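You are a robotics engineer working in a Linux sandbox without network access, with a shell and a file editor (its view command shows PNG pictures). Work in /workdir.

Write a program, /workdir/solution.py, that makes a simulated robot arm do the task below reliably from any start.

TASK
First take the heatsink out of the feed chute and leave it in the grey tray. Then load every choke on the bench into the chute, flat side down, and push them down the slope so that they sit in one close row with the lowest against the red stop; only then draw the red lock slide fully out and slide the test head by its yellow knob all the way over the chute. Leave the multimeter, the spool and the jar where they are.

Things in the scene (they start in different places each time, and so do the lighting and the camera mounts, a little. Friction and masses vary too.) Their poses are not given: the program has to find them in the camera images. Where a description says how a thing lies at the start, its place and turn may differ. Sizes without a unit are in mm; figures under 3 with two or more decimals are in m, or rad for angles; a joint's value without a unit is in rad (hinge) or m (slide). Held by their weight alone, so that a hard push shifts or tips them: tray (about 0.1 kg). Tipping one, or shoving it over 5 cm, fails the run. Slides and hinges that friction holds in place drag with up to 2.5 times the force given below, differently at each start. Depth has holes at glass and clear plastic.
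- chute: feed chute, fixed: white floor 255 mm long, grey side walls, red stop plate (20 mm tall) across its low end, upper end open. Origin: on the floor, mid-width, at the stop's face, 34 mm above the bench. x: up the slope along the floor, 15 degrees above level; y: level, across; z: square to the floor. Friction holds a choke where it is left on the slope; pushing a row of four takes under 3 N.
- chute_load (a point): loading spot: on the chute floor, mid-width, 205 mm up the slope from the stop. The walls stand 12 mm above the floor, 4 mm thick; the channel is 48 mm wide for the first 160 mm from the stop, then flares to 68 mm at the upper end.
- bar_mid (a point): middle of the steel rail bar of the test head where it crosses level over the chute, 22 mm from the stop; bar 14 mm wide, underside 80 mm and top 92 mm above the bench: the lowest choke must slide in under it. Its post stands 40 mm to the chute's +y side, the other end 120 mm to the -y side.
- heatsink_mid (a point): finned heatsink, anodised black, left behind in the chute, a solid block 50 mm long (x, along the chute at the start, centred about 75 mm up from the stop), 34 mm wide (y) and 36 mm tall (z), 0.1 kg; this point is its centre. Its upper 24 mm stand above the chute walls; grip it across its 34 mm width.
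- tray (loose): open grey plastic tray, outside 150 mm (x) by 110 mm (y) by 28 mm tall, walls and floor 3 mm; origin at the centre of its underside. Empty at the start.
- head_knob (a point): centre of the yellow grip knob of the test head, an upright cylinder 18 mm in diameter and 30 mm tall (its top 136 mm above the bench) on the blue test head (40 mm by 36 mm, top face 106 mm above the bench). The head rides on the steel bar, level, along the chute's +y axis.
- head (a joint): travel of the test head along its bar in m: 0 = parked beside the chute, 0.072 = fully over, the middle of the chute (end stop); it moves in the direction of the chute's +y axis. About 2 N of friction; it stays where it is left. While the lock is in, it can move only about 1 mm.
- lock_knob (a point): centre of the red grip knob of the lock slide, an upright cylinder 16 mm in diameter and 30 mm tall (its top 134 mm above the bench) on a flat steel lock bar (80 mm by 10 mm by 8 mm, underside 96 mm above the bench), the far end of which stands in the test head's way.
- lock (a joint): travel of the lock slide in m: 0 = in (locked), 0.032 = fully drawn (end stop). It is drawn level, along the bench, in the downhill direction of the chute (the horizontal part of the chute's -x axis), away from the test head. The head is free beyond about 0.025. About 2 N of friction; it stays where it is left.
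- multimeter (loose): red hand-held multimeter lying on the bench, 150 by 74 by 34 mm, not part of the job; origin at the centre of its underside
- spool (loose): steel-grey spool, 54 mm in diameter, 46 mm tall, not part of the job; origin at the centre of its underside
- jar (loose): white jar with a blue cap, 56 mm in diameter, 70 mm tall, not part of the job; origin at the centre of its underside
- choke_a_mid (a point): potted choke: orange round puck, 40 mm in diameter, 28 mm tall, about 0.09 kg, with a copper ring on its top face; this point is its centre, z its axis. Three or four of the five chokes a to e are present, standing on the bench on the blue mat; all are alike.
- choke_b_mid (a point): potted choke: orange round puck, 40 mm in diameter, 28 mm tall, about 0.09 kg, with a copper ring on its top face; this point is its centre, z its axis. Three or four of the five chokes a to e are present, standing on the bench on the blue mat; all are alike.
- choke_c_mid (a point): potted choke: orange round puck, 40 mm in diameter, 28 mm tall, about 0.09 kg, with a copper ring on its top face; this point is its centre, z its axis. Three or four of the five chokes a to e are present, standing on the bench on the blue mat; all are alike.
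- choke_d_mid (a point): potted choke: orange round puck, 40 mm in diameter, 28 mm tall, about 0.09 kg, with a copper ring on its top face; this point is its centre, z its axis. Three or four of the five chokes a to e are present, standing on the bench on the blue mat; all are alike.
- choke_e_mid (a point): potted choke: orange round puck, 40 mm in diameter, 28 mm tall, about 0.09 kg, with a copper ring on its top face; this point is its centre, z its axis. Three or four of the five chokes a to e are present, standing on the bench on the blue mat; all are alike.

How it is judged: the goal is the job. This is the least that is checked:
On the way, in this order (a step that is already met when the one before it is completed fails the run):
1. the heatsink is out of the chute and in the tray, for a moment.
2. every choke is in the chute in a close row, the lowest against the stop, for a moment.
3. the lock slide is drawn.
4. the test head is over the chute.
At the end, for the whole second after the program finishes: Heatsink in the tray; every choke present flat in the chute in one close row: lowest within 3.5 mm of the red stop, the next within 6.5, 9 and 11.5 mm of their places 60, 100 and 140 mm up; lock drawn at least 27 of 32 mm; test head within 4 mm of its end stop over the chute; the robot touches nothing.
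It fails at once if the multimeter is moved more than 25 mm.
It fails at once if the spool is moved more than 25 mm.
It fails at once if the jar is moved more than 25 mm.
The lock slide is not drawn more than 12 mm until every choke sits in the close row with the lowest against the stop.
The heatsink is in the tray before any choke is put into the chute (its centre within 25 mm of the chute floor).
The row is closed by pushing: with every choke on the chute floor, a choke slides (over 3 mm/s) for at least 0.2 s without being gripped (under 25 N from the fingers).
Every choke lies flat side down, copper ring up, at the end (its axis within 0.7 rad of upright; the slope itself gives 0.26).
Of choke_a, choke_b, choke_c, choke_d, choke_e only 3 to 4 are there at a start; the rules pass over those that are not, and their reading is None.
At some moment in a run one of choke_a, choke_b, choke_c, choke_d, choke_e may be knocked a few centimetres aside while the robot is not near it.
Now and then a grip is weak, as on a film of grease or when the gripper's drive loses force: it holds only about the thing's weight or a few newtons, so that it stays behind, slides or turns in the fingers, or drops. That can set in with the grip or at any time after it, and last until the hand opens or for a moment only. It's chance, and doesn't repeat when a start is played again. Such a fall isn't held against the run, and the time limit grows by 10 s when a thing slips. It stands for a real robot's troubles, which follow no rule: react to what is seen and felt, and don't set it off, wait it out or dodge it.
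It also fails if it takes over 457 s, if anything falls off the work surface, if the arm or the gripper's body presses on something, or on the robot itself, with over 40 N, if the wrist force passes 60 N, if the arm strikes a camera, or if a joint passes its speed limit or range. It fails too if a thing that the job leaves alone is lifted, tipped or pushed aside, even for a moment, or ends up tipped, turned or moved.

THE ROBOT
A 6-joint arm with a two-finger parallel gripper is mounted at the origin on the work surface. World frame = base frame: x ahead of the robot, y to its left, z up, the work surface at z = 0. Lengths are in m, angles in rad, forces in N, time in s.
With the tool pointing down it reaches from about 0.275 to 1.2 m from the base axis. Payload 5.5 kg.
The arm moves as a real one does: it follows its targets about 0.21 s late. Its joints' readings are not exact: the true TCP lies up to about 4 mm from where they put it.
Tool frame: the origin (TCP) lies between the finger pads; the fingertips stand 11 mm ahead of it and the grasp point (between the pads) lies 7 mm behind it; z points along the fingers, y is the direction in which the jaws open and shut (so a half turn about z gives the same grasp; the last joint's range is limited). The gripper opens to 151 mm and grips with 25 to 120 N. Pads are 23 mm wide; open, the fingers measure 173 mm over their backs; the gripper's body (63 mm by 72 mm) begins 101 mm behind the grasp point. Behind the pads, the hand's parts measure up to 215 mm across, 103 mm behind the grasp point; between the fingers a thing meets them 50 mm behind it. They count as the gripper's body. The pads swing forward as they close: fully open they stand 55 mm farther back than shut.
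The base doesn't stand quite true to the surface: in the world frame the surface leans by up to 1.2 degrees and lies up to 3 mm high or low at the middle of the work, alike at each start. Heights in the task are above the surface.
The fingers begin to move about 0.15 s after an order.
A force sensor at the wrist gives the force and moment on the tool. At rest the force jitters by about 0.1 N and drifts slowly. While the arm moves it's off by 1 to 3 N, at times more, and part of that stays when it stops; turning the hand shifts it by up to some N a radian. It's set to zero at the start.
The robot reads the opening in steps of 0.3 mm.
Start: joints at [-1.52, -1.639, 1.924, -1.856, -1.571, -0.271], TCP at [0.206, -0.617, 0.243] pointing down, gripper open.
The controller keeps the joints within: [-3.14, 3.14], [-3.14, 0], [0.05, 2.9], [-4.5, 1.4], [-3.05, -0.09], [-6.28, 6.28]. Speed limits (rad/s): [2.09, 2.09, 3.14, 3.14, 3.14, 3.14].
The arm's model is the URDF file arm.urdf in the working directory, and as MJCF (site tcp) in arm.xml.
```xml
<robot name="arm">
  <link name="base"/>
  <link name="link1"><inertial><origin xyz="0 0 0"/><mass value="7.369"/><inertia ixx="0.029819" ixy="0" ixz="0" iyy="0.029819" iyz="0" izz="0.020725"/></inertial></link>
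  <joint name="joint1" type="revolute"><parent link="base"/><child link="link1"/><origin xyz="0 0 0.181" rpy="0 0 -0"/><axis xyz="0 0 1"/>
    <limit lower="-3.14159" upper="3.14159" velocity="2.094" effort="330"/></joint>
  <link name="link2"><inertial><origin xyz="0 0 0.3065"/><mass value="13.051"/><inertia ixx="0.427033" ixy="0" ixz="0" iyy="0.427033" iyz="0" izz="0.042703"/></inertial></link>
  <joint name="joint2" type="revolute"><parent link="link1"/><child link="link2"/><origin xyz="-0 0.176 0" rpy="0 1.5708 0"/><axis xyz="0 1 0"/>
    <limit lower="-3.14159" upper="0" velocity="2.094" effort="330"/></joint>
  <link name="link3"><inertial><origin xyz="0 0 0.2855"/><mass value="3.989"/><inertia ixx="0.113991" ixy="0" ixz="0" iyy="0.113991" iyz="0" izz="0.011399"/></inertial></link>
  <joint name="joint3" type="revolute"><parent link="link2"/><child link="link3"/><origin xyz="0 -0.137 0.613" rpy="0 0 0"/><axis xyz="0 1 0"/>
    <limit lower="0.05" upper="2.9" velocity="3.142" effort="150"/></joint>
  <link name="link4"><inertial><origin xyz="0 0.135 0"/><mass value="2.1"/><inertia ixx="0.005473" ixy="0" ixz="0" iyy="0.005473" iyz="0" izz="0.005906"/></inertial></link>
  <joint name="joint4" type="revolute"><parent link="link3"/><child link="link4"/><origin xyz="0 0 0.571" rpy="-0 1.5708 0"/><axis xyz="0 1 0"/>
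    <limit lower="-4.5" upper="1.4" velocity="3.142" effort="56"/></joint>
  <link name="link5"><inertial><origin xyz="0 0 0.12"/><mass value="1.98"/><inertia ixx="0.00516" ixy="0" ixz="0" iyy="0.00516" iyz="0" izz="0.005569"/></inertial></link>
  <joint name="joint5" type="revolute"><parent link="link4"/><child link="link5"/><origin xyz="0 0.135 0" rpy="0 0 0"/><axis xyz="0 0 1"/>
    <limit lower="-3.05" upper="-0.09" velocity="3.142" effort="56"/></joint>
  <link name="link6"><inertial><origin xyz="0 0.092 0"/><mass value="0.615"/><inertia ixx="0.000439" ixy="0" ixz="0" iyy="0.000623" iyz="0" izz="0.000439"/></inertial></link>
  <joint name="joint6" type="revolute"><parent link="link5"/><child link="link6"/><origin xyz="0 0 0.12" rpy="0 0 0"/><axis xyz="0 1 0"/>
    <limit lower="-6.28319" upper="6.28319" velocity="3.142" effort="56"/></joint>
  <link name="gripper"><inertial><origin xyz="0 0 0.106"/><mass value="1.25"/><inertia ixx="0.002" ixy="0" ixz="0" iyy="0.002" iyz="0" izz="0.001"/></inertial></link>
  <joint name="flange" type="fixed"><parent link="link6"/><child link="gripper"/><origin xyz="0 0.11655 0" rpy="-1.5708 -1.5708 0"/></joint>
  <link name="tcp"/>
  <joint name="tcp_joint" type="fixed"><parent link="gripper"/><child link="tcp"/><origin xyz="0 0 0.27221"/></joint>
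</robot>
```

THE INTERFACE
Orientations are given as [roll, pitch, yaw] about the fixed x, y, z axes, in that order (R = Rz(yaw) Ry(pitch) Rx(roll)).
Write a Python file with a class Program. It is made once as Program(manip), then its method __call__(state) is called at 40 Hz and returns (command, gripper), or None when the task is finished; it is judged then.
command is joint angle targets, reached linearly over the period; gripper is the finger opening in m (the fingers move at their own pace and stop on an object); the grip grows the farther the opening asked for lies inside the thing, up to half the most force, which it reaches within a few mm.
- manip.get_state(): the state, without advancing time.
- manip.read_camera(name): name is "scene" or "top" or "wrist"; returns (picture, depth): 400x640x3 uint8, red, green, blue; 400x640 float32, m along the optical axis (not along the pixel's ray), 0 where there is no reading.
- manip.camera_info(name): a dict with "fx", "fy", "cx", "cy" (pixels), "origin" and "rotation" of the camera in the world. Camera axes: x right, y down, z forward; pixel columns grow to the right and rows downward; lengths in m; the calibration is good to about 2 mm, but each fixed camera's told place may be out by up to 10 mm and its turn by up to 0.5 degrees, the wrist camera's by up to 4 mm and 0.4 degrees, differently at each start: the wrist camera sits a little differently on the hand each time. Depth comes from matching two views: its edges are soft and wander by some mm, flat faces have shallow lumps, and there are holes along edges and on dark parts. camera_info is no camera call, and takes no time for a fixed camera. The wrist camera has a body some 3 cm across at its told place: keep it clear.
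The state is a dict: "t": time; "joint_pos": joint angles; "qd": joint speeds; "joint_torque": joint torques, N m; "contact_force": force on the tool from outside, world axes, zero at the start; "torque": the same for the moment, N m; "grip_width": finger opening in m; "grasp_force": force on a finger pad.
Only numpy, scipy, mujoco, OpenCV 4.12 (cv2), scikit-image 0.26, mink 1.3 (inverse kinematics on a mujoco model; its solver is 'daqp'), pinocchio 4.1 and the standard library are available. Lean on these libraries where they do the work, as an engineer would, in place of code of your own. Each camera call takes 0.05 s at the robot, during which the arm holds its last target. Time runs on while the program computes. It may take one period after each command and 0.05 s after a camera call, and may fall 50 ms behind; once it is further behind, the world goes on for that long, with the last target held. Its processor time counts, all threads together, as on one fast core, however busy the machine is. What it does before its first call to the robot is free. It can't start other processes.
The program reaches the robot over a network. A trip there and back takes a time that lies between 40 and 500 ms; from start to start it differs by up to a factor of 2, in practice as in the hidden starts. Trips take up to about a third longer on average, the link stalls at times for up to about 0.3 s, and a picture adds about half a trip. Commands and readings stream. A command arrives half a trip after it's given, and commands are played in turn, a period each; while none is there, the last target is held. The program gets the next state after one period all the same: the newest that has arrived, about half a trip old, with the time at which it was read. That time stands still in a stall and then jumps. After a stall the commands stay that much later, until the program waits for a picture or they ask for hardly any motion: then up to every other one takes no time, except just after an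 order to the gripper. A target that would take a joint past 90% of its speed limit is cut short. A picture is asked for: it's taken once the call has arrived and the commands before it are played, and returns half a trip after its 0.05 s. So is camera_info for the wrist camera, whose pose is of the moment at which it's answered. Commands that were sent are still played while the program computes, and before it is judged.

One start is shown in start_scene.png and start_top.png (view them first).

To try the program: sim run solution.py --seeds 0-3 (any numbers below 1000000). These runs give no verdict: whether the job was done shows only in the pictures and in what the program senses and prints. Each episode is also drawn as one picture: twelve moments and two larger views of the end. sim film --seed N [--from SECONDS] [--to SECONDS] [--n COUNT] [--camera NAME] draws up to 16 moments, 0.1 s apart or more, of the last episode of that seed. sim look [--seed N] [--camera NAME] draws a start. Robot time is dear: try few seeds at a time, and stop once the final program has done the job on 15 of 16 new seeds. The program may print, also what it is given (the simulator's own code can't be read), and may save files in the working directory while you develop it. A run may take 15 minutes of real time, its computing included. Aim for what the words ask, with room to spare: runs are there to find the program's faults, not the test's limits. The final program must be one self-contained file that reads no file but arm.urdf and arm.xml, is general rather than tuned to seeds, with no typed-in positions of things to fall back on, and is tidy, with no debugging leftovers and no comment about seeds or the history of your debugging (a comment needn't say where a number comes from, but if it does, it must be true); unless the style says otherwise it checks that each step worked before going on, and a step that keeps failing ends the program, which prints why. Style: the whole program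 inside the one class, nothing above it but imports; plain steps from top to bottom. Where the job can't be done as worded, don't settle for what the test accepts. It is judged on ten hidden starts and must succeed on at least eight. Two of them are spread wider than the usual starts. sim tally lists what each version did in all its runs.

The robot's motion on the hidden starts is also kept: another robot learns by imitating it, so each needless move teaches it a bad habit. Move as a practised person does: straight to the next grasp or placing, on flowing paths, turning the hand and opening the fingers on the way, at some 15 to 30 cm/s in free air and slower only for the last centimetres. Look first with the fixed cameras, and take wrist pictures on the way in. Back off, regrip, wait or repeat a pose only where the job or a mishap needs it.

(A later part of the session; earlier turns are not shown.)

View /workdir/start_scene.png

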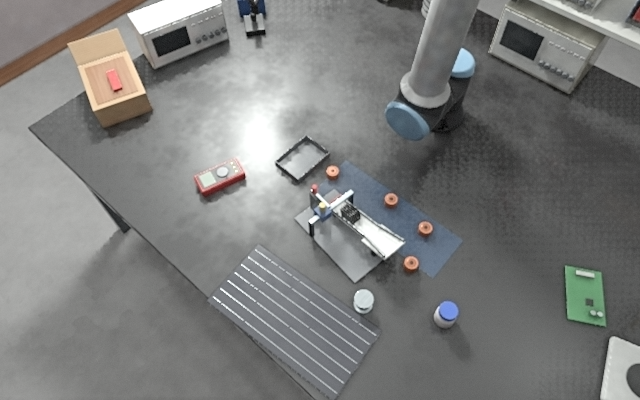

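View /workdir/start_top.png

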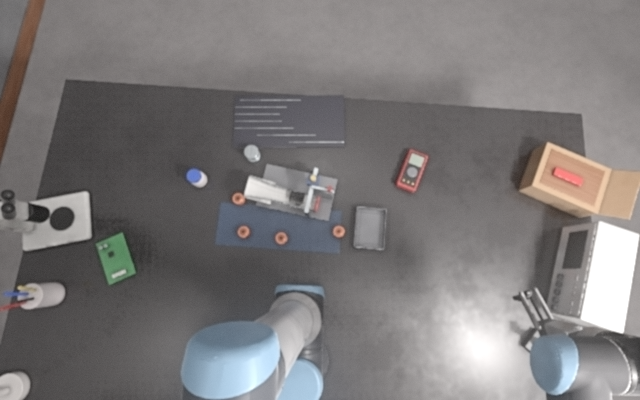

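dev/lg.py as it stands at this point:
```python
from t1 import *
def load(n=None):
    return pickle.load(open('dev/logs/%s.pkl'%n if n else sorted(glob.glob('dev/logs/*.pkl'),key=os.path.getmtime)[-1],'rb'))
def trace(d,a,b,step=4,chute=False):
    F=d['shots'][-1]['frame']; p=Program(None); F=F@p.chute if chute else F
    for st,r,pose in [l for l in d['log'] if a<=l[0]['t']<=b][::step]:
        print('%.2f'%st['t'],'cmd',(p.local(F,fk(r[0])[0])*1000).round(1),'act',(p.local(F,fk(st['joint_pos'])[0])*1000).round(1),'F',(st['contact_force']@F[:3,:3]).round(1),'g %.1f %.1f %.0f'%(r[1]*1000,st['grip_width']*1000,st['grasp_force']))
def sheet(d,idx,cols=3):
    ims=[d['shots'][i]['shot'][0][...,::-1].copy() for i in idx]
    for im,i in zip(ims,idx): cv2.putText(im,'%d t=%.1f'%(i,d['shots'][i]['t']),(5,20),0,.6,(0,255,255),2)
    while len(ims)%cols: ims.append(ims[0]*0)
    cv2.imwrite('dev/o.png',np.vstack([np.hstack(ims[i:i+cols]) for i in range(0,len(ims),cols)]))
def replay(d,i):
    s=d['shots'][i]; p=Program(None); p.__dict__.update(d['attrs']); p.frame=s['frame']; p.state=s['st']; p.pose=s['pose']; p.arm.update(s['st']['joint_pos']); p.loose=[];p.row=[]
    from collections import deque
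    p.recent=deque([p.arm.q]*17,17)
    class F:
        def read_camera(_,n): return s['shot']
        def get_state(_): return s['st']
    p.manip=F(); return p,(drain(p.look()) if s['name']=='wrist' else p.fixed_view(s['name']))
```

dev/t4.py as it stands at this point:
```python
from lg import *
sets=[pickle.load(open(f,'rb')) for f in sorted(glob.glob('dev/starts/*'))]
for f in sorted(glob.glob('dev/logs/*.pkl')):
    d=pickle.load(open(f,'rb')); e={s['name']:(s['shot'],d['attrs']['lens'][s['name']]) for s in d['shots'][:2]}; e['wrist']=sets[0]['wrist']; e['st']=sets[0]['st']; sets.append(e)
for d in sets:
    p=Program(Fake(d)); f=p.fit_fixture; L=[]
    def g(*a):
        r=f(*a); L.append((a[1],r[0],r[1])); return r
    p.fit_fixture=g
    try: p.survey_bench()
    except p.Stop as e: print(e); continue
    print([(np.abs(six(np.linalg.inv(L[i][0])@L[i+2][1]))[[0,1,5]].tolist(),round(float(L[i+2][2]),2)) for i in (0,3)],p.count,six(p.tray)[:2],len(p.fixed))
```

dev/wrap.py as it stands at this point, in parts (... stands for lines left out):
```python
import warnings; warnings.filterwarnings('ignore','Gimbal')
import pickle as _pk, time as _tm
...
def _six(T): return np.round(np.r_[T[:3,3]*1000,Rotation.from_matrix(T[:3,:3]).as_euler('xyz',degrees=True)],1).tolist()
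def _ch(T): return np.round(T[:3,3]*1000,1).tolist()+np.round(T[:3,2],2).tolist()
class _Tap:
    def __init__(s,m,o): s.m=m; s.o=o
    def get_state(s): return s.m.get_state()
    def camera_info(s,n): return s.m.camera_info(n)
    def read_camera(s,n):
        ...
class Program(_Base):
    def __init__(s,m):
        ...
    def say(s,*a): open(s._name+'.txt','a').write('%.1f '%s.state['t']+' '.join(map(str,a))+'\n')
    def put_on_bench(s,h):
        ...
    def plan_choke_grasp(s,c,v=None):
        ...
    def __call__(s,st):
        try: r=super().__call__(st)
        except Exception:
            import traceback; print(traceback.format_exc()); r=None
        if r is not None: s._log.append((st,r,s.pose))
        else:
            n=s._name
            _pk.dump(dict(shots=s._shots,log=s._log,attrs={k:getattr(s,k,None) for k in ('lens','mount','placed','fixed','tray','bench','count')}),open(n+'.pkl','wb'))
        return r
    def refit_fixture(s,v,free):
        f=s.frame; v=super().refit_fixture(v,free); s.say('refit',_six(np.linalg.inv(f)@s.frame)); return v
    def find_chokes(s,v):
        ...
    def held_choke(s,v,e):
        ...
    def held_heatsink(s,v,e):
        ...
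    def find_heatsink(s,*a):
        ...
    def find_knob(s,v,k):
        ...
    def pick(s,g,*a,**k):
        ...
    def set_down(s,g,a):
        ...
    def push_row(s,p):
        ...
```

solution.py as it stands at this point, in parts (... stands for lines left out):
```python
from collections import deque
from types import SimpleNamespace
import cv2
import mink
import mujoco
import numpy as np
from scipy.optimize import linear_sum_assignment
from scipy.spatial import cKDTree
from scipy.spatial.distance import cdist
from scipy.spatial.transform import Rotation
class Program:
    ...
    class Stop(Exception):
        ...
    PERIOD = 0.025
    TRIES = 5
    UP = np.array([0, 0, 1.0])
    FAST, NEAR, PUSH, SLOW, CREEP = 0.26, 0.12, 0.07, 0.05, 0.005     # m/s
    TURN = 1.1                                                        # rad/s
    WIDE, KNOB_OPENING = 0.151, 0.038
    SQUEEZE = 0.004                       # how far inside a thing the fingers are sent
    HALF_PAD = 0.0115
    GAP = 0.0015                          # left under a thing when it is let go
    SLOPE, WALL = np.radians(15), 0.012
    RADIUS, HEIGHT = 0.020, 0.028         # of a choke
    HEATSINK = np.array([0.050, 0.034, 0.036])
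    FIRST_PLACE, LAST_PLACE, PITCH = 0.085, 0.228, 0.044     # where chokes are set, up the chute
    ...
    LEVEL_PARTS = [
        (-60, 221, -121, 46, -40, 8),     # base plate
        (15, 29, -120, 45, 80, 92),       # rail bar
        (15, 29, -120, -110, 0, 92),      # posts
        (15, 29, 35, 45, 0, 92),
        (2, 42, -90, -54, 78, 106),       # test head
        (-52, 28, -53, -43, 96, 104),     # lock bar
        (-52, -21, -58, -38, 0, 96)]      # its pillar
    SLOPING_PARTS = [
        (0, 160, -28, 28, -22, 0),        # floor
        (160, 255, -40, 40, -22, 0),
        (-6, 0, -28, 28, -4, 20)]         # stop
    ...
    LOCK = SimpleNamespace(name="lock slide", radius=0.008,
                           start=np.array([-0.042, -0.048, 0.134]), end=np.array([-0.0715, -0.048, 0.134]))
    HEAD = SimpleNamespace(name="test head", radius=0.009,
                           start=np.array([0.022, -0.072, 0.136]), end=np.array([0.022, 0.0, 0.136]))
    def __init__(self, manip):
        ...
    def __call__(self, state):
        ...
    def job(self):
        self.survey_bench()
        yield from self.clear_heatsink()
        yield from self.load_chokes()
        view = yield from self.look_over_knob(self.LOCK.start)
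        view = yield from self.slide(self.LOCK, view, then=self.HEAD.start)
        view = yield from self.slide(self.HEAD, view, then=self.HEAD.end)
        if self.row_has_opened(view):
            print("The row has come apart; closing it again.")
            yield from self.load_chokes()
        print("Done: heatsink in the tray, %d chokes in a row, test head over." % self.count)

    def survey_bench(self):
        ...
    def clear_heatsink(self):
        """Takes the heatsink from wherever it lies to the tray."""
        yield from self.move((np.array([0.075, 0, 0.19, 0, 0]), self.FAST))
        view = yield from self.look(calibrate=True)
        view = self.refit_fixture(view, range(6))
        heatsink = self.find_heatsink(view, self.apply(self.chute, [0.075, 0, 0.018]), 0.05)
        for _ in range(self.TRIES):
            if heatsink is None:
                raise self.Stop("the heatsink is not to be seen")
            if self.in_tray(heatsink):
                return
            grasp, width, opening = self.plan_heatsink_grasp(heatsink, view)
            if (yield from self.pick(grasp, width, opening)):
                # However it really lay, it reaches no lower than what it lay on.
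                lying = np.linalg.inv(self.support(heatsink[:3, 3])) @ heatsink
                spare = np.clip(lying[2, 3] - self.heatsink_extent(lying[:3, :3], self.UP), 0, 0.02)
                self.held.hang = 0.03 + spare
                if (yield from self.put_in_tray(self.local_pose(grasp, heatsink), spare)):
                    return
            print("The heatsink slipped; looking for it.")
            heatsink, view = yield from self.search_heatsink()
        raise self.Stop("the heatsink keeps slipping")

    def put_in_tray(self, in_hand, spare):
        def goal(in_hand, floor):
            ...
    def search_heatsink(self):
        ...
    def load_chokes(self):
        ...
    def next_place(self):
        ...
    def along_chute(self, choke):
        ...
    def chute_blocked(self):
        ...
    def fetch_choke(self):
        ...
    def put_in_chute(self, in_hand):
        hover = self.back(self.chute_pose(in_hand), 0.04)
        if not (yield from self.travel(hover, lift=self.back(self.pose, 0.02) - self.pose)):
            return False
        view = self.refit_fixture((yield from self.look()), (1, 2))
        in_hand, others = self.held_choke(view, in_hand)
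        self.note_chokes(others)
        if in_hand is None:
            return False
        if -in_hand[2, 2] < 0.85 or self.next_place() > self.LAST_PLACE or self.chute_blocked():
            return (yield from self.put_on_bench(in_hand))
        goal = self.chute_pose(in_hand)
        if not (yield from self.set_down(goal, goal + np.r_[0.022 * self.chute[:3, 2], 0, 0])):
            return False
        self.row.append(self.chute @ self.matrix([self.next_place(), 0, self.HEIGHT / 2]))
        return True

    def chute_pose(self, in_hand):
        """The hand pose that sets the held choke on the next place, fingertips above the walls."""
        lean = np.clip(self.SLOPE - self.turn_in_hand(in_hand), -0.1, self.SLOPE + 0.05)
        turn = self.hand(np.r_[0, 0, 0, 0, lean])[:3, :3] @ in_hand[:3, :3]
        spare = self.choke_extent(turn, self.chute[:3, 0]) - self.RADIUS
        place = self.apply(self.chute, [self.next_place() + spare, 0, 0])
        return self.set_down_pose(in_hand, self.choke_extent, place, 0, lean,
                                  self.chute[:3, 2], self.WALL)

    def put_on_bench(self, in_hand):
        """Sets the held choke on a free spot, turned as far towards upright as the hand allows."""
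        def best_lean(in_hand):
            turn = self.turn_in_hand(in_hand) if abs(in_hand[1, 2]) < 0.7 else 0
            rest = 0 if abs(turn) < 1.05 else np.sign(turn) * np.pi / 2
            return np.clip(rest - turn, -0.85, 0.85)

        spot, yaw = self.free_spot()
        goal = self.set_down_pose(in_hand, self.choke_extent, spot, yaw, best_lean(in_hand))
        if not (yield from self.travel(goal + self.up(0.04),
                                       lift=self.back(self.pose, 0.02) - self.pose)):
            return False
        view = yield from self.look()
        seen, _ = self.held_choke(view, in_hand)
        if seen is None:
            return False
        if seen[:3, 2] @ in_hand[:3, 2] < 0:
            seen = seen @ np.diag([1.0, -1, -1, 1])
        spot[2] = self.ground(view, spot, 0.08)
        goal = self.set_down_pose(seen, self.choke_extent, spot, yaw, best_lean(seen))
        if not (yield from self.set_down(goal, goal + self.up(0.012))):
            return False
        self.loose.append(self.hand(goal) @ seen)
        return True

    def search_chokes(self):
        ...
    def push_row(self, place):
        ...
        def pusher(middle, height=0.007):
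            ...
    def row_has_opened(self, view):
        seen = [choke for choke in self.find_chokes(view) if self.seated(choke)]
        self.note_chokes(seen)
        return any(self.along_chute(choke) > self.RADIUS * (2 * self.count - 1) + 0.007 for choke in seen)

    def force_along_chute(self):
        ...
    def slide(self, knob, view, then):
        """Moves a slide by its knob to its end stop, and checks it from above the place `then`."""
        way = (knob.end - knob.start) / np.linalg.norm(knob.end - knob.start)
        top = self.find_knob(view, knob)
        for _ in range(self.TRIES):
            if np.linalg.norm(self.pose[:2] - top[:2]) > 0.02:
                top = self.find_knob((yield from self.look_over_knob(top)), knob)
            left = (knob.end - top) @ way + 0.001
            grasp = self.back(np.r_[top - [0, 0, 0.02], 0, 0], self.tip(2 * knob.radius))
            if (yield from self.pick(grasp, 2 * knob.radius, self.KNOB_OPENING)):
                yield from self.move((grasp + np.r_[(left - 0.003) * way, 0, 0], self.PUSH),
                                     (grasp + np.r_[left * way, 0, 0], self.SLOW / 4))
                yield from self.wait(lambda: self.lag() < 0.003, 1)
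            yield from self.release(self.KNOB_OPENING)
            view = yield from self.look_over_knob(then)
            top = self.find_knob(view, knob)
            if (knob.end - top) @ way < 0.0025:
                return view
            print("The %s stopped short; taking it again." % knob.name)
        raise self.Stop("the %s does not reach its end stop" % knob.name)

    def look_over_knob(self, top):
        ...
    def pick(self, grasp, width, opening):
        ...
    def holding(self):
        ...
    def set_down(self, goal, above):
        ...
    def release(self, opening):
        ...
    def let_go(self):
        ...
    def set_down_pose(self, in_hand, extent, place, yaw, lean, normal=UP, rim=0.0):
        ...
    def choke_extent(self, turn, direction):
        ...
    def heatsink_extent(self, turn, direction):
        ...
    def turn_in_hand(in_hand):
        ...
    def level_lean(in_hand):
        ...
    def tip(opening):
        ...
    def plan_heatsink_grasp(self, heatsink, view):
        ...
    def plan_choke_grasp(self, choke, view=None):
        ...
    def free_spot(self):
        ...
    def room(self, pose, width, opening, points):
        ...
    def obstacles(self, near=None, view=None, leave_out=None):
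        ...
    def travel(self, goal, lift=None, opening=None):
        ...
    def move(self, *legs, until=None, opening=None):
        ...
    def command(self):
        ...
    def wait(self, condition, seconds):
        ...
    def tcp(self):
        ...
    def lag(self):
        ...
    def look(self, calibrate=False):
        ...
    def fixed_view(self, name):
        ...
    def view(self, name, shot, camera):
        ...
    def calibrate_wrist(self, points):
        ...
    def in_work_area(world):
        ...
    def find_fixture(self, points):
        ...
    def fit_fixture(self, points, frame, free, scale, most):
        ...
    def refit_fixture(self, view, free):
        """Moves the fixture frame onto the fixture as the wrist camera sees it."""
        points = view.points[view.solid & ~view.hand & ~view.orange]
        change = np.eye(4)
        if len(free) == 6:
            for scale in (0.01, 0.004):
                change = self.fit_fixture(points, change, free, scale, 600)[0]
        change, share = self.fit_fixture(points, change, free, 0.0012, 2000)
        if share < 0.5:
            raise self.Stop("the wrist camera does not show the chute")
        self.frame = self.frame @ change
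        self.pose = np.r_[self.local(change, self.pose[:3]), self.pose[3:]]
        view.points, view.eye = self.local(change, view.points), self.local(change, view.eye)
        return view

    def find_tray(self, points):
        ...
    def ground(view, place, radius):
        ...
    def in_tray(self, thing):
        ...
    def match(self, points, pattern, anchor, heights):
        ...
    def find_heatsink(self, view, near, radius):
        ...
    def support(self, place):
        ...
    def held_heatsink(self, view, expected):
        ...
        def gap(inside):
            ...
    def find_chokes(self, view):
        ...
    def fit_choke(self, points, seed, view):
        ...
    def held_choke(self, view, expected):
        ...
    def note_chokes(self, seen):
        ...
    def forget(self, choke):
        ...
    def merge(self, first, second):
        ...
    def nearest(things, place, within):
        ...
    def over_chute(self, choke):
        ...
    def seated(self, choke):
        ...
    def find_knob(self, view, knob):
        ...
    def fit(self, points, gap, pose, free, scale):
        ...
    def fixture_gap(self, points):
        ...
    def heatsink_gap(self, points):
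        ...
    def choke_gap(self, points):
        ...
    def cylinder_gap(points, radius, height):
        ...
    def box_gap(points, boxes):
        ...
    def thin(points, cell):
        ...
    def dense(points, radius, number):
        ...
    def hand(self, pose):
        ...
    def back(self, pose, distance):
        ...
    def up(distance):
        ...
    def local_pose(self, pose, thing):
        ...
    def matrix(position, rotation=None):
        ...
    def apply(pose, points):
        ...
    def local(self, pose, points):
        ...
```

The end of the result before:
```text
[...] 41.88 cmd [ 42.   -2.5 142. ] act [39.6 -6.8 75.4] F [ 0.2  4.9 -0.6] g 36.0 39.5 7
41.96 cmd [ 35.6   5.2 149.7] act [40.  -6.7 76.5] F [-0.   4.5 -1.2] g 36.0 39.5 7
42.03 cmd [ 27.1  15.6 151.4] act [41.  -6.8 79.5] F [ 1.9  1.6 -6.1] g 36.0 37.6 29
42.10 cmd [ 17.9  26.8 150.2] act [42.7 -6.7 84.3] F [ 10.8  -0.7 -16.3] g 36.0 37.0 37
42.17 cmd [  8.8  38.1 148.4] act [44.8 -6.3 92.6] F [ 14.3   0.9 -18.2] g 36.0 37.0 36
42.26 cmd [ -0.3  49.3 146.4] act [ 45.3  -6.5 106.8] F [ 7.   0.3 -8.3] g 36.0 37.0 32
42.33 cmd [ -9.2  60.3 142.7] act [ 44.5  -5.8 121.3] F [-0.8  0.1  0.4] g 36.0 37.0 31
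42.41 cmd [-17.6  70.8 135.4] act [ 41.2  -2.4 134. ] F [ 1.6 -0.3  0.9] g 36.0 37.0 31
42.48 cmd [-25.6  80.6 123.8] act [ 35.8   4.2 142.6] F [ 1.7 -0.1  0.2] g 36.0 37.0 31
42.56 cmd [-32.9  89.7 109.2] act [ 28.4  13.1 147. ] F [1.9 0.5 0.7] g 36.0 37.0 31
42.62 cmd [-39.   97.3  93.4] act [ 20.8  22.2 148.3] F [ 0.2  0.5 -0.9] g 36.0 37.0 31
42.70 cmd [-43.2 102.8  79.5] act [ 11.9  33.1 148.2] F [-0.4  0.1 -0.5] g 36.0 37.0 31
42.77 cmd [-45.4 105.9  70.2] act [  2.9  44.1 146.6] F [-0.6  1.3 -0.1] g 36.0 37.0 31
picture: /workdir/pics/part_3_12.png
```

```bash
cd /workdir; cat > /tmp/e1.py <<'E'
exec(open('/tmp/e.py').read())
rep("self.travel(hover, lift=self.back(self.pose, 0.02) - self.pose)","self.travel(hover, lift=self.choke_lift())")
rep('''self.travel(goal + self.up(0.04),
                                       lift=self.back(self.pose, 0.02) - self.pose)''','''self.travel(goal + self.up(0.04), lift=self.choke_lift())''')
rep("    def chute_pose(",'''    def choke_lift(self):
        """How to start off with a choke: along the fingers, or uphill if it is under the rail bar."""
        if 0.02 < self.pose[0] < 0.055 and abs(self.pose[1]) < 0.025:
            return np.r_[0.022 * self.chute[:3, 0], 0, 0] + self.up(0.005)
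        return self.back(self.pose, 0.02) - self.pose

    def chute_pose(''')
rep('''        print("Done: heatsink in the tray, %d chokes in a row, test head over." % self.count)''','''        print("Done: heatsink in the tray, %d chokes in a row, the uppermost %.1f mm from the stop."
              % (self.count, 1000 * max(map(self.along_chute, self.row))))''')
rep('''            if (knob.end - top) @ way < 0.0025:
                return view''','''            short = (knob.end - top) @ way
            if short < 0.0025:
                print("The %s is at its end stop, to within %.1f mm." % (knob.name, 1000 * abs(short)))
                return view''')
save()
E
python /tmp/e1.py; sim run solution.py --seeds 100-107 2>&1 | grep -v drawn
```

```text
seed 100: ran (60.13 s, 0.43 s of it while the program computed)
  peaks (forces smoothed over 0.04 s; joint_speed as a share of its limit): {'wrist_N': 26.21, 'joint_speed': 0.53}
  printed:
    The lock slide is at its end stop, to within 0.3 mm.
    The test head is at its end stop, to within 0.4 mm.
    Done: heatsink in the tray, 3 chokes in a row, the uppermost 100.4 mm from the stop.
seed 101: ran (66.28 s, 0.63 s of it while the program computed)
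  peaks (forces smoothed over 0.04 s; joint_speed as a share of its limit): {'wrist_N': 26.12, 'joint_speed': 0.45}
  printed:
    The lock slide is at its end stop, to within 0.1 mm.
    The test head is at its end stop, to within 0.8 mm.
    Done: heatsink in the tray, 4 chokes in a row, the uppermost 140.0 mm from the stop.
seed 102: ran (59.04 s, 0.34 s of it while the program computed)
  peaks (forces smoothed over 0.04 s; joint_speed as a share of its limit): {'wrist_N': 24.61, 'joint_speed': 0.27}
  printed:
    The lock slide is at its end stop, to within 0.4 mm.
    The test head is at its end stop, to within 1.0 mm.
    Done: heatsink in the tray, 3 chokes in a row, the uppermost 100.1 mm from the stop.
seed 103: ran (62.91 s, 0.5 s of it while the program computed)
  peaks (forces smoothed over 0.04 s; joint_speed as a share of its limit): {'wrist_N': 22.13, 'joint_speed': 0.27}
  printed:
    The lock slide is at its end stop, to within 0.1 mm.
    The test head is at its end stop, to within 0.1 mm.
    Done: heatsink in the tray, 3 chokes in a row, the uppermost 100.4 mm from the stop.
seed 104: ran (71.03 s, 0.68 s of it while the program computed)
  peaks (forces smoothed over 0.04 s; joint_speed as a share of its limit): {'wrist_N': 24.93, 'joint_speed': 0.47}
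  printed:
    The lock slide is at its end stop, to within 0.1 mm.
    The test head is at its end stop, to within 1.0 mm.
    Done: heatsink in the tray, 4 chokes in a row, the uppermost 139.7 mm from the stop.
seed 105: ran (68.68 s, 0.71 s of it while the program computed)
  peaks (forces smoothed over 0.04 s; joint_speed as a share of its limit): {'wrist_N': 25.99, 'joint_speed': 0.26}
  printed:
    A choke slipped; looking for it.
    The lock slide is at its end stop, to within 0.5 mm.
    The test head is at its end stop, to within 0.4 mm.
    Done: heatsink in the tray, 3 chokes in a row, the uppermost 100.1 mm from the stop.
seed 106: ran (86.18 s, 0.68 s of it while the program computed)
  peaks (forces smoothed over 0.04 s; joint_speed as a share of its limit): {'wrist_N': 25.08, 'joint_speed': 0.31}
  printed:
    A choke slipped; looking for it.
    A choke slipped; looking for it.
    The lock slide is at its end stop, to within 0.0 mm.
    The test head is at its end stop, to within 0.1 mm.
    Done: heatsink in the tray, 4 chokes in a row, the uppermost 139.2 mm from the stop.
seed 107: ran (74.96 s, 0.4 s of it while the program computed)
  peaks (forces smoothed over 0.04 s; joint_speed as a share of its limit): {'wrist_N': 22.54, 'joint_speed': 0.32}
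  printed:
    The lock slide is at its end stop, to within 0.1 mm.
    The test head is at its end stop, to within 0.6 mm.
    Done: heatsink in the tray, 4 chokes in a row, the uppermost 144.0 mm from the stop.
8 run
```

```bash
cd /workdir; sim run solution.py --seeds 108-115 2>&1 | grep -v drawn; cd dev; cat > ends.py <<'E'
import cv2,glob,sys,numpy as np,os
ims=[]
for s in map(int,sys.argv[1:]):
    im=cv2.imread(sorted(glob.glob('../pics/film_*_%d.png'%s),key=os.path.getmtime)[-1])
    a=cv2.resize(im[700:1050,170:430],None,fx=1.3,fy=1.3); b=cv2.resize(im[780:1030,740:1070],(600,455))
    x=np.hstack([a,b]); cv2.putText(x,str(s),(5,20),0,.7,(0,255,255),2); ims.append(x)
cv2.imwrite('o.png',np.vstack([np.hstack(ims[i:i+2]) for i in range(0,len(ims),2)]))
E
python ends.py {100..107}; cp o.png o2.png; python ends.py {108..115}
```

View /workdir/dev/o2.png

View /workdir/dev/o.png

```text
seed 108: ran (87.73 s, 0.88 s of it while the program computed)
  peaks (forces smoothed over 0.04 s; joint_speed as a share of its limit): {'wrist_N': 23.94, 'joint_speed': 0.45}
  printed:
    A choke slipped; looking for it.
    The lock slide is at its end stop, to within 0.7 mm.
    The test head is at its end stop, to within 0.1 mm.
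    Done: heatsink in the tray, 4 chokes in a row, the uppermost 140.4 mm from the stop.
seed 109: ran (80.63 s, 0.88 s of it while the program computed)
  peaks (forces smoothed over 0.04 s; joint_speed as a share of its limit): {'wrist_N': 27.2, 'joint_speed': 0.28}
  printed:
    The lock slide is at its end stop, to within 0.7 mm.
    The test head is at its end stop, to within 0.5 mm.
    Done: heatsink in the tray, 4 chokes in a row, the uppermost 140.7 mm from the stop.
seed 110: ran (66.28 s, 0.84 s of it while the program computed)
  peaks (forces smoothed over 0.04 s; joint_speed as a share of its limit): {'wrist_N': 23.43, 'joint_speed': 0.28}
  printed:
    The lock slide is at its end stop, to within 0.0 mm.
    The test head is at its end stop, to within 0.2 mm.
    Done: heatsink in the tray, 3 chokes in a row, the uppermost 99.9 mm from the stop.
seed 111: ran (64.98 s, 0.53 s of it while the program computed)
  peaks (forces smoothed over 0.04 s; joint_speed as a share of its limit): {'wrist_N': 23.29, 'joint_speed': 0.31}
  printed:
    The lock slide is at its end stop, to within 0.2 mm.
    The test head is at its end stop, to within 1.0 mm.
    Done: heatsink in the tray, 3 chokes in a row, the uppermost 99.8 mm from the stop.
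seed 112: ran (64.95 s, 0.43 s of it while the program computed)
  peaks (forces smoothed over 0.04 s; joint_speed as a share of its limit): {'wrist_N': 21.75, 'joint_speed': 0.38}
  printed:
    The lock slide is at its end stop, to within 0.4 mm.
    The test head is at its end stop, to within 0.9 mm.
    Done: heatsink in the tray, 3 chokes in a row, the uppermost 99.9 mm from the stop.
seed 113: ran (65.83 s, 0.48 s of it while the program computed)
  peaks (forces smoothed over 0.04 s; joint_speed as a share of its limit): {'wrist_N': 26.24, 'joint_speed': 0.28}
  printed:
    The lock slide is at its end stop, to within 0.6 mm.
    The test head is at its end stop, to within 0.5 mm.
    Done: heatsink in the tray, 3 chokes in a row, the uppermost 99.8 mm from the stop.
seed 114: ran (66.83 s, 0.88 s of it while the program computed)
  peaks (forces smoothed over 0.04 s; joint_speed as a share of its limit): {'wrist_N': 25.51, 'joint_speed': 0.32}
  printed:
    The lock slide is at its end stop, to within 0.4 mm.
    The test head is at its end stop, to within 0.5 mm.
    Done: heatsink in the tray, 4 chokes in a row, the uppermost 140.4 mm from the stop.
seed 115: ran (7.77 s, 0.33 s of it while the program computed)
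  peaks (forces smoothed over 0.04 s; joint_speed as a share of its limit): {'wrist_N': 1.5, 'joint_speed': 0.25}
  printed:
    Stopped: the wrist camera does not show the chute
8 run
```

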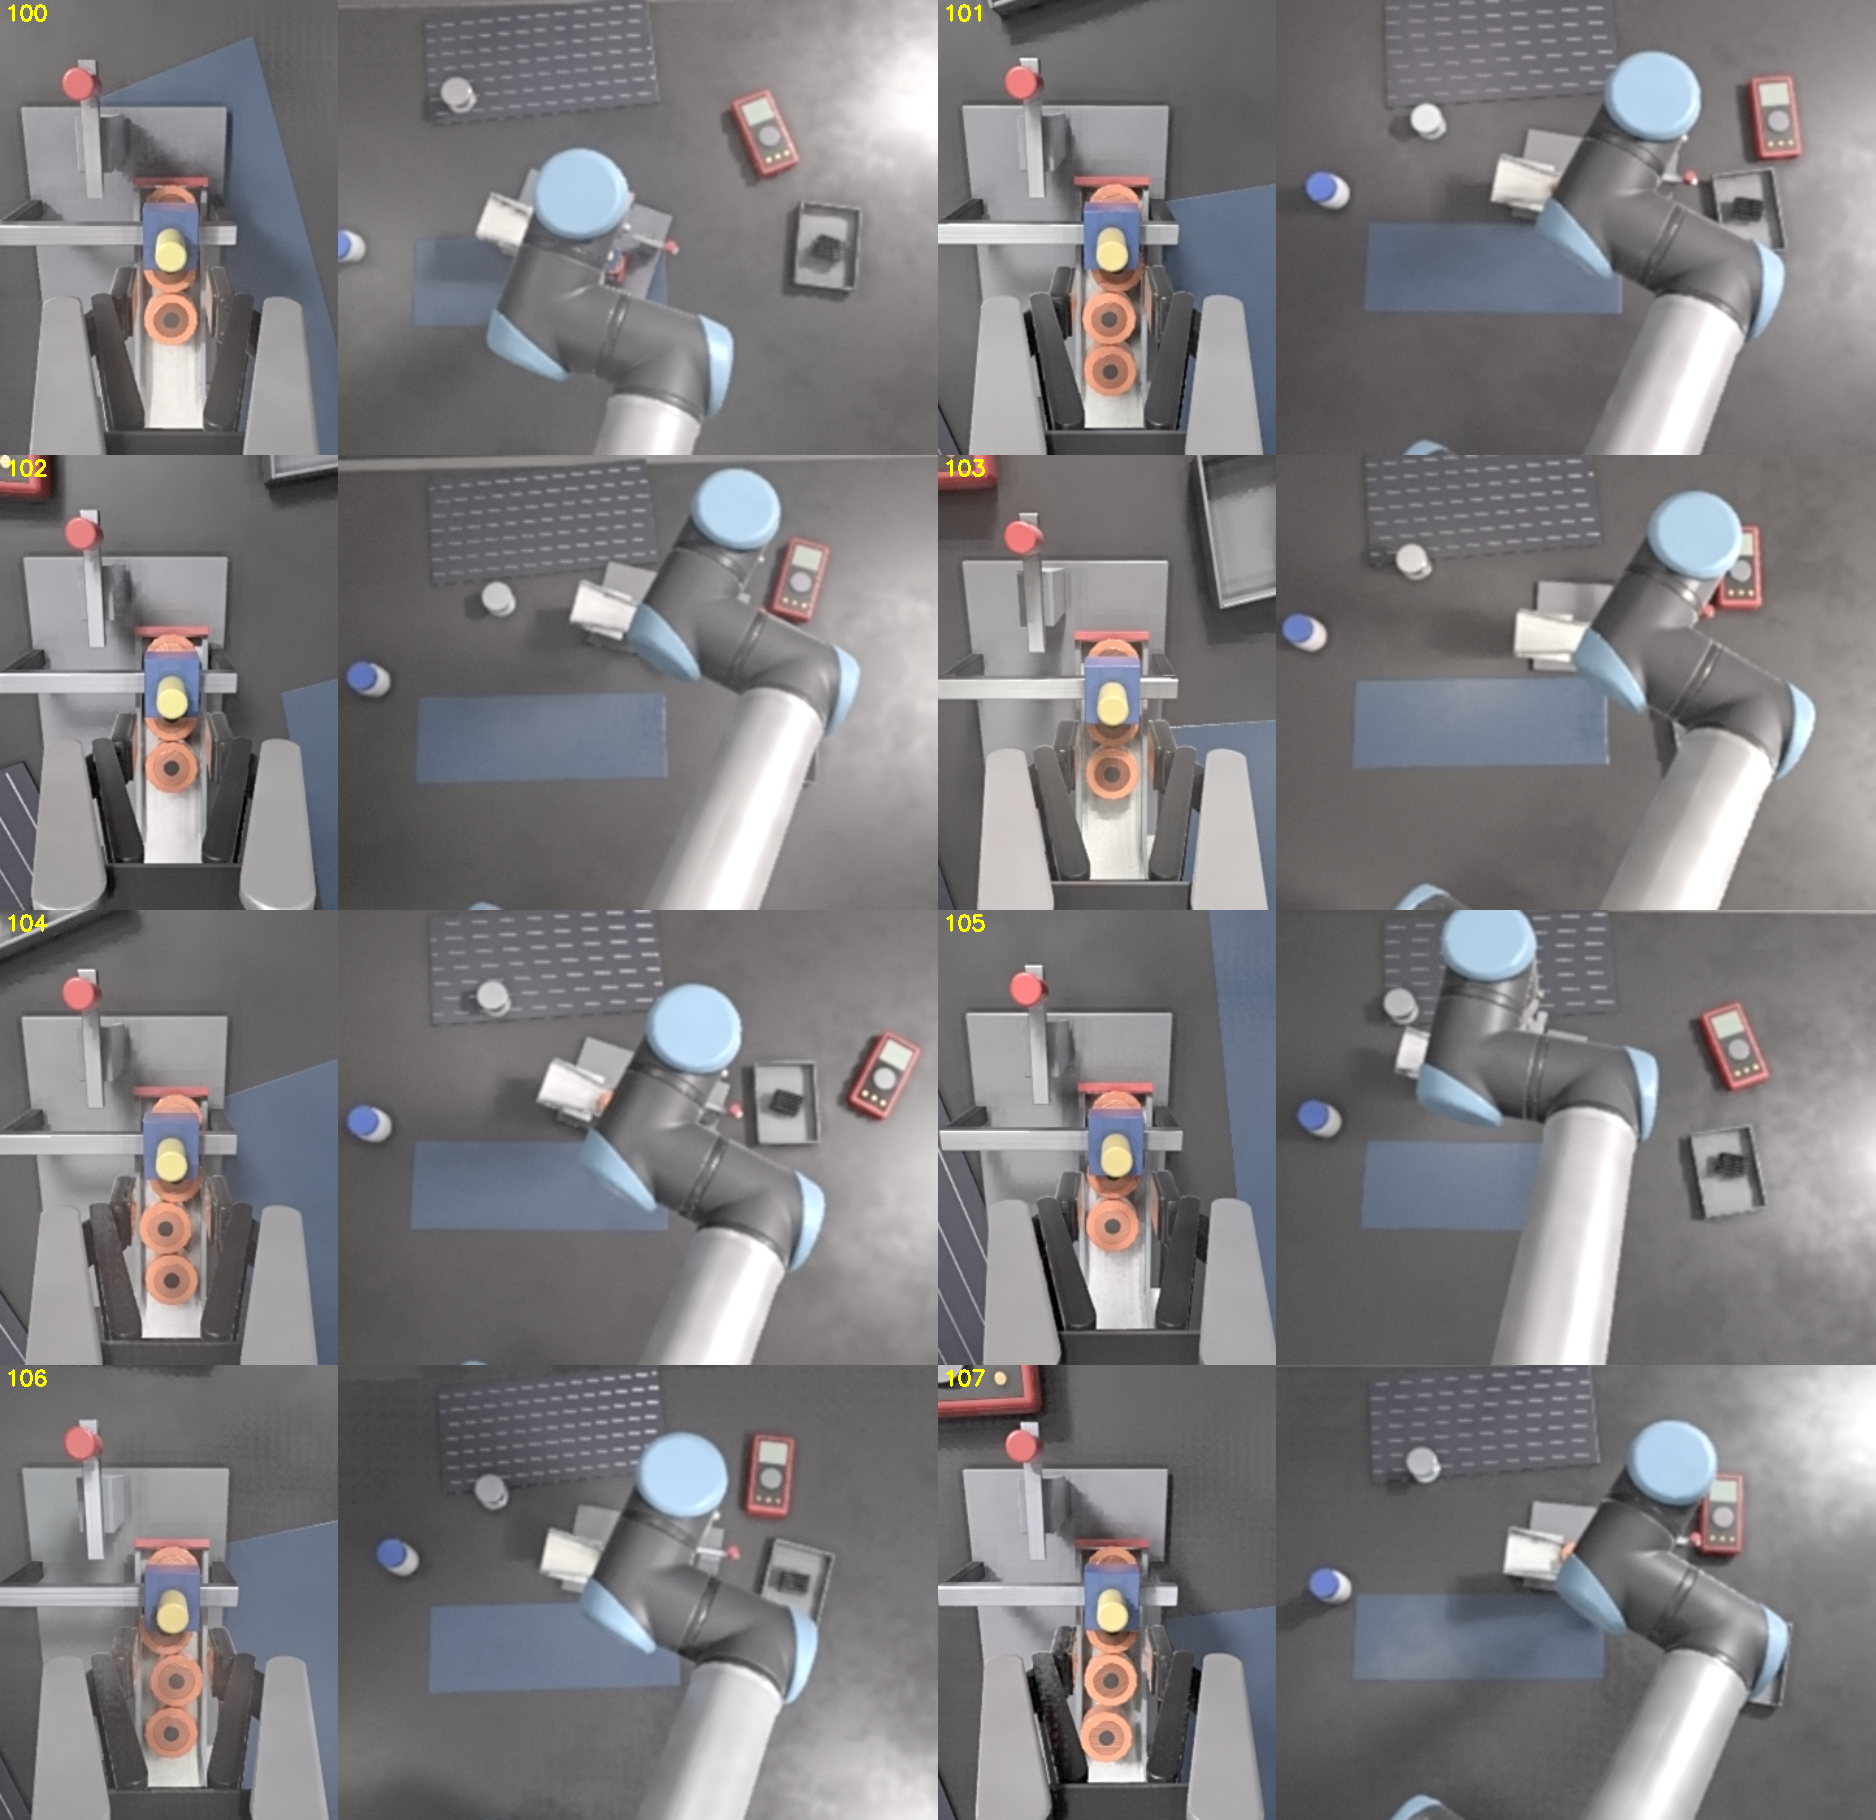

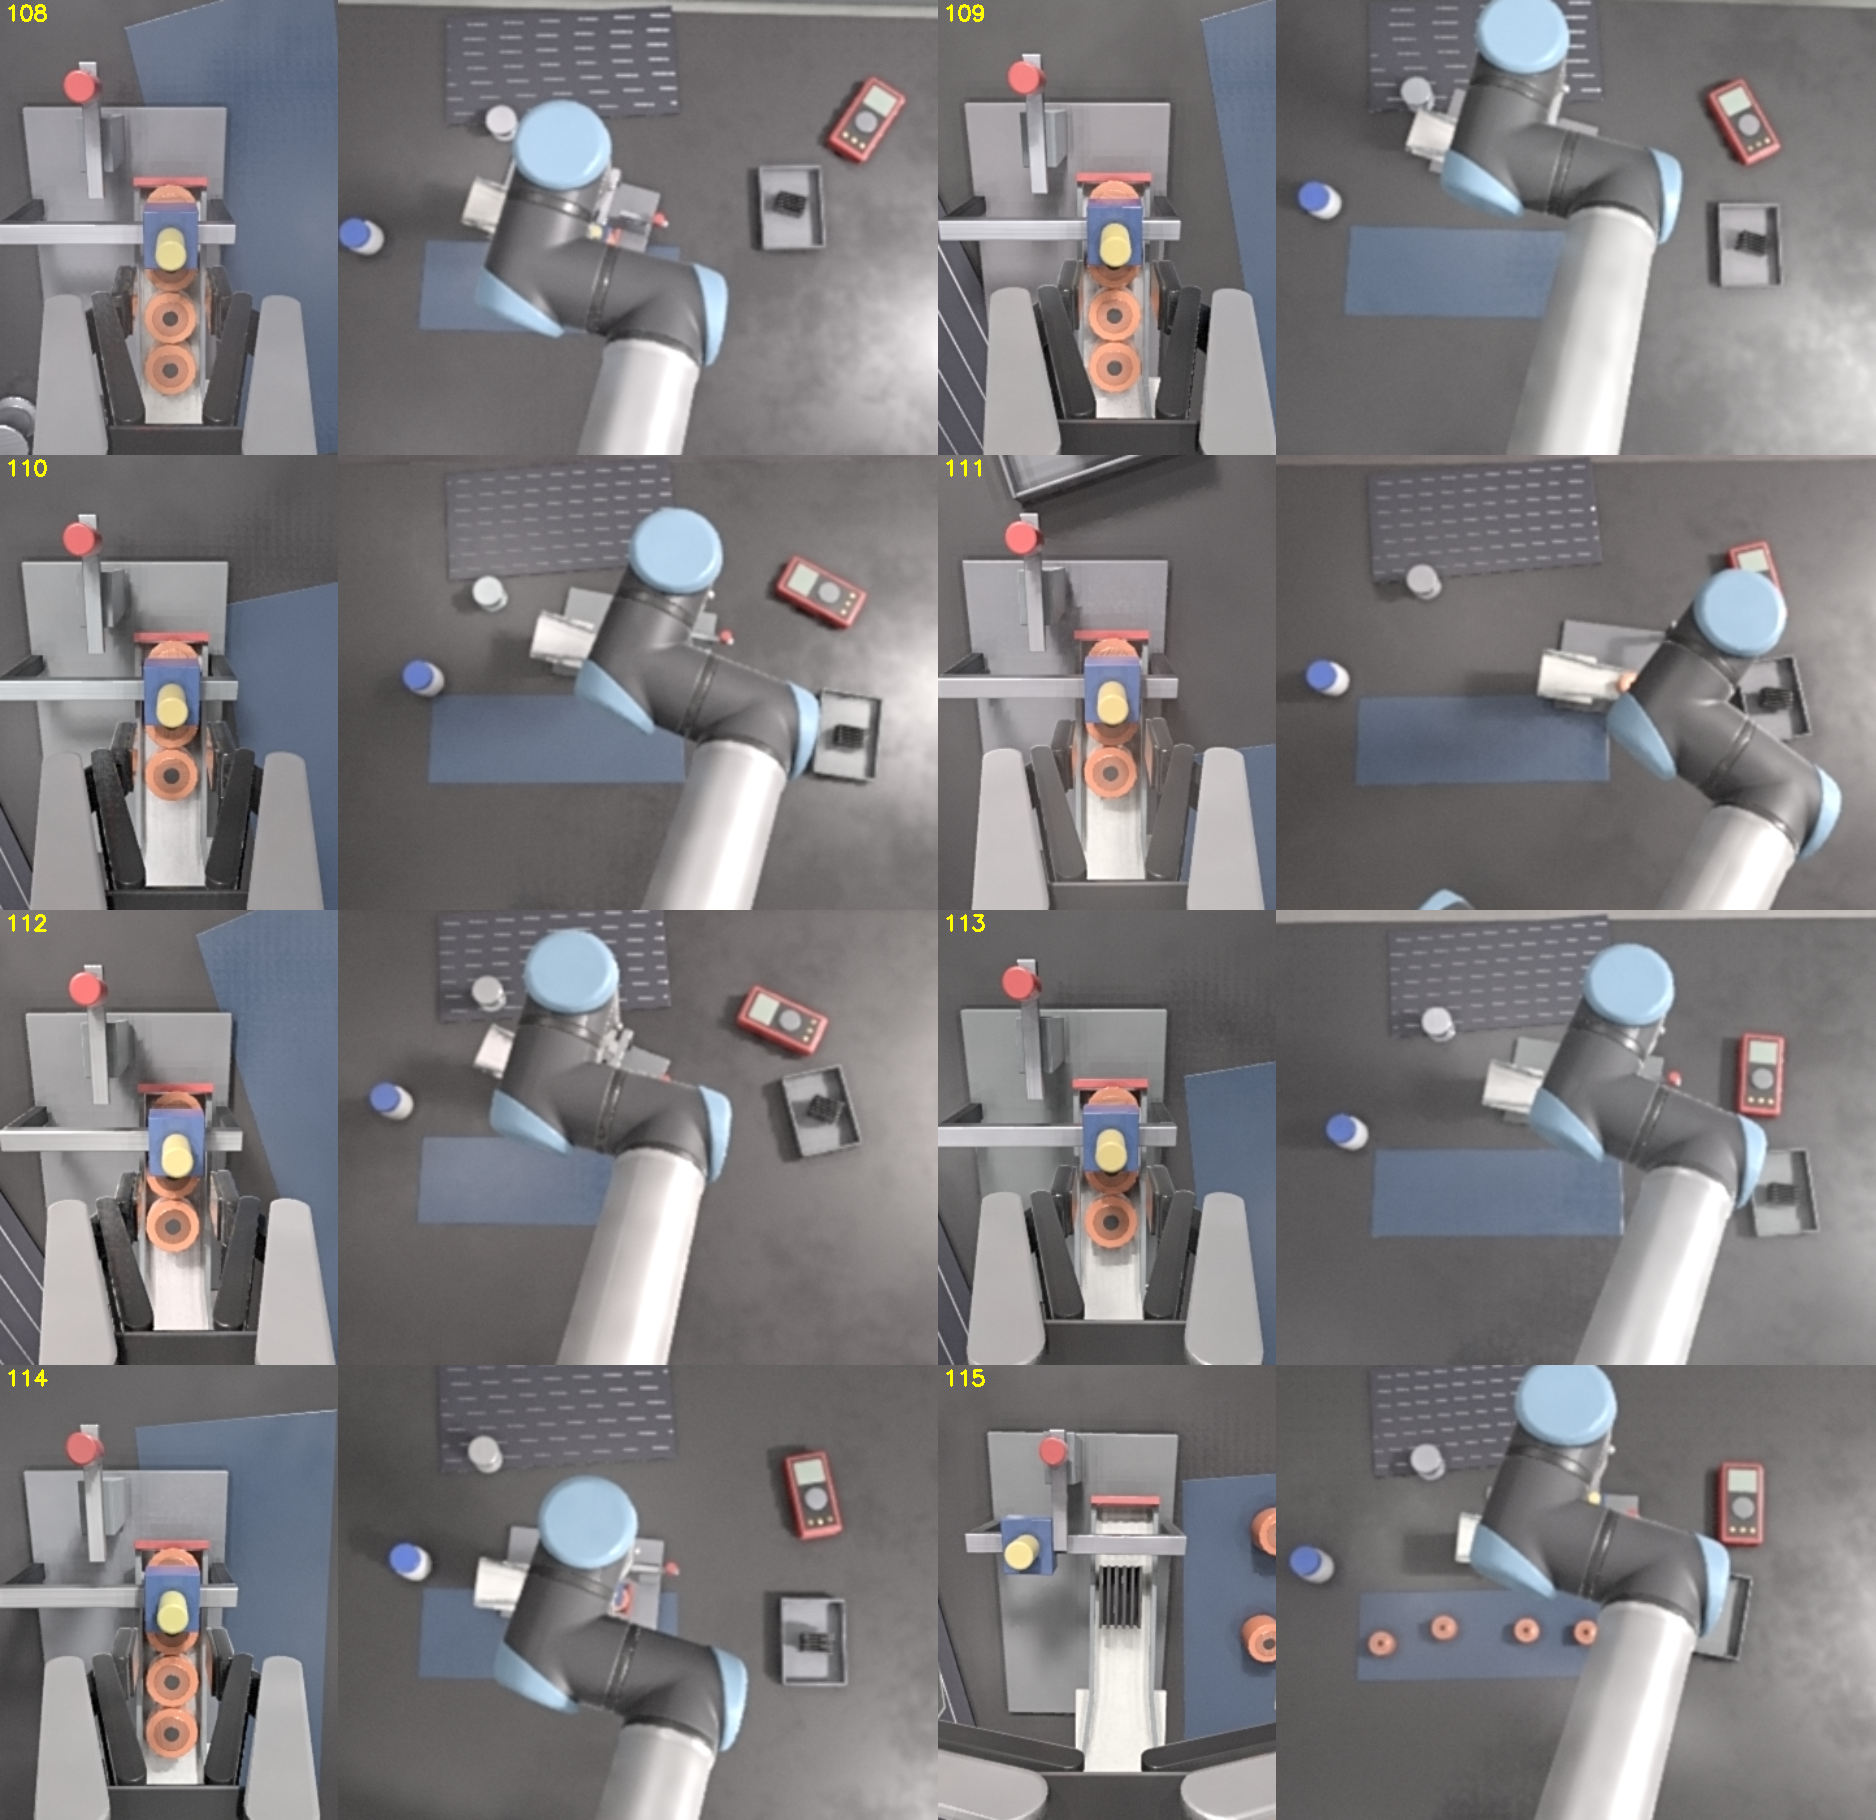

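```bash
cd /workdir; sim film --seed 107 --from 52 --to 73 --n 16 --camera wrist; cd dev; cat > t6.py <<'E'
from lg import *
rng=np.random.default_rng(0); bad=n=0; T=0
for f in sorted(glob.glob('dev/logs/*.pkl')):
    d=pickle.load(open(f,'rb'))
    if len(d['shots'])<4: continue
    ref=d['shots'][3]['frame']; errs=[]
    for k in range(6):
        d['shots'][2]['frame']=ref@Program.matrix(rng.uniform(-1,1,3)*[.022,.022,.016],Rot.from_rotvec(rng.uniform(-1,1,3)*.02))
        p,v=replay(d,2); n+=1; t=time.process_time()
        try: (p.refit_fixture(v,range(6)) if not hasattr(p,'locate_fixture') else p.locate_fixture(v)); e=np.abs(six(np.linalg.inv(ref)@p.frame))
        except p.Stop: e=np.full(6,99.)
        T+=time.process_time()-t; errs.append(e); bad+=e[:3].max()>2
    print(np.max(errs,0))
print(bad,n,T/n)
E
python t6.py | tail -8
```

```text
picture: /workdir/pics/part_4_107.png
[99. 99. 99. 99. 99. 99.]
[99. 99. 99. 99. 99. 99.]
[0.1 0.1 0.  0.  0.  0.2]
[0.1 0.4 0.1 0.  0.  0.4]
[99. 99. 99. 99. 99. 99.]
[99. 99. 99. 99. 99. 99.]
[0.1 0.1 0.  0.  0.  0.1]
16 114 0.06649402948245611
```

View /workdir/pics/part_4_107.png

```bash
cd /workdir; cat > /tmp/e1.py <<'E'
exec(open('/tmp/e.py').read())
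rep("        view = self.refit_fixture(view, range(6))\n","        view = self.locate_fixture(view)\n")
between("    def refit_fixture(","        if share < 0.5:",'''    def locate_fixture(self, view):
        """Finds the fixture afresh in a wrist picture: the fixed cameras may be out by centimetres."""
        points = view.points[view.solid & ~view.hand][::3]
        near = (np.hypot(points[:, 0], points[:, 1]) < 0.35) & (abs(points[:, 2] - 0.06) < 0.11)
        return self.refit_fixture(view, range(6), self.find_fixture(points[near]))

    def refit_fixture(self, view, free, guess=np.eye(4)):
        """Moves the fixture frame onto the fixture as the wrist camera sees it."""
        points = view.points[view.solid & ~view.hand & ~view.orange]
        change, share = self.fit_fixture(points, guess, free, 0.0012, 2000)
''')
rep("(2 * self.count - 1) + 0.007","(2 * self.count - 1) + 0.0035")
save()
E
python /tmp/e1.py; sed -i 's/def refit_fixture(s,v,free)/def refit_fixture(s,v,*a)/; s/super().refit_fixture(v,free)/super().refit_fixture(v,*a)/' dev/wrap.py; cd dev; sed -i 's/\[.022,.022,.016\]/[.03,.03,.022]/' t6.py; python t6.py
```

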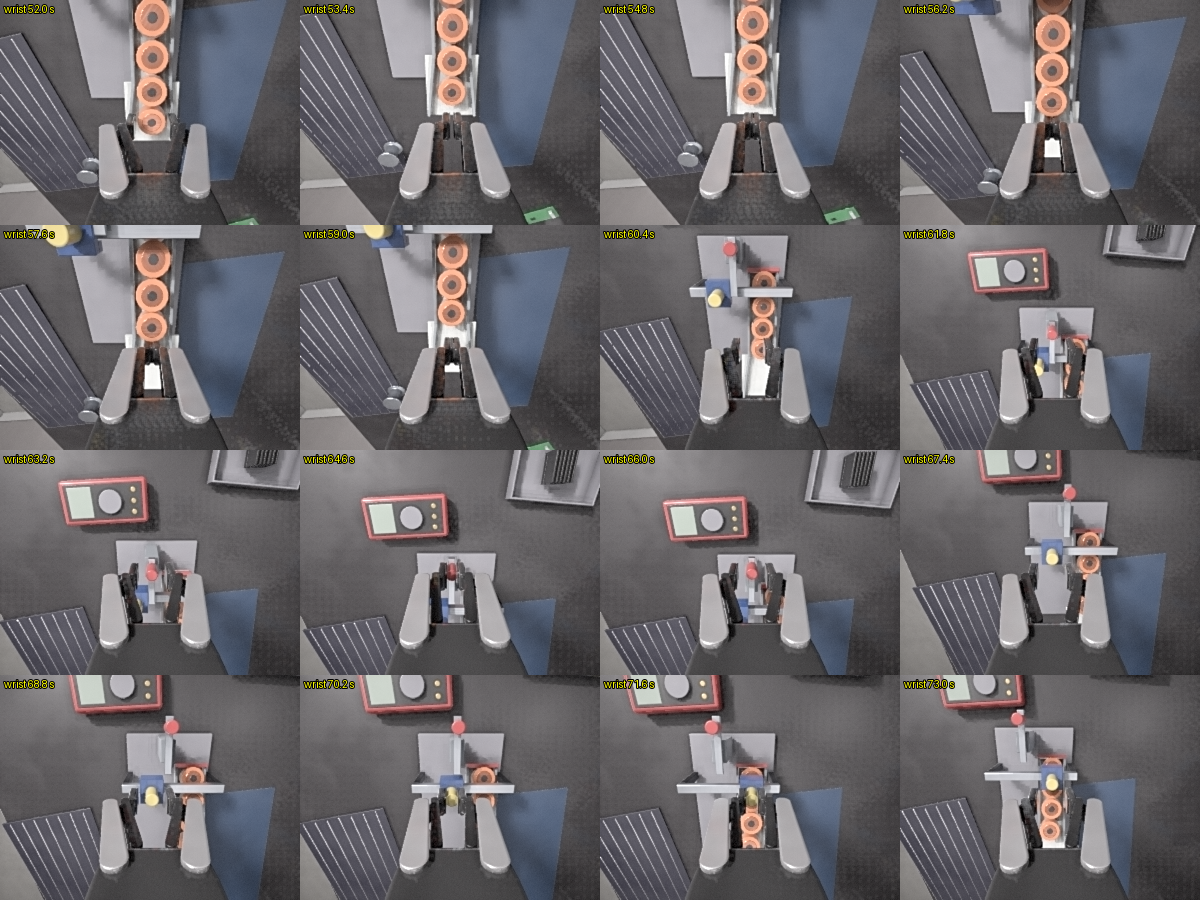

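```text
[0.1 0.1 0.  0.  0.  0.1]
[0.1 0.2 0.1 0.1 0.  0.2]
[0.1 0.1 0.1 0.1 0.  0. ]
[0.1 0.2 0.  0.1 0.  0.2]
[0.1 0.1 0.1 0.  0.  0. ]
[0.1 0.2 0.  0.1 0.  0.2]
[0.1 0.1 0.  0.  0.  0.1]
[0.1 0.1 0.  0.  0.  0.1]
[0.1 0.1 0.1 0.1 0.  0.1]
[0.1 0.2 0.  0.1 0.  0.1]
[0.1 0.1 0.  0.1 0.  0. ]
[0.1 0.2 0.  0.  0.  0.1]
[0.1 0.2 0.  0.  0.  0.2]
[0.1 0.1 0.  0.  0.  0.1]
[0.1 0.1 0.  0.  0.  0. ]
[0.  0.2 0.1 0.  0.  0.2]
[0.1 0.1 0.  0.  0.  0.1]
[0.1 0.1 0.  0.  0.  0.1]
[0.1 0.1 0.  0.  0.  0.1]
0 114 0.0928687520614035
```

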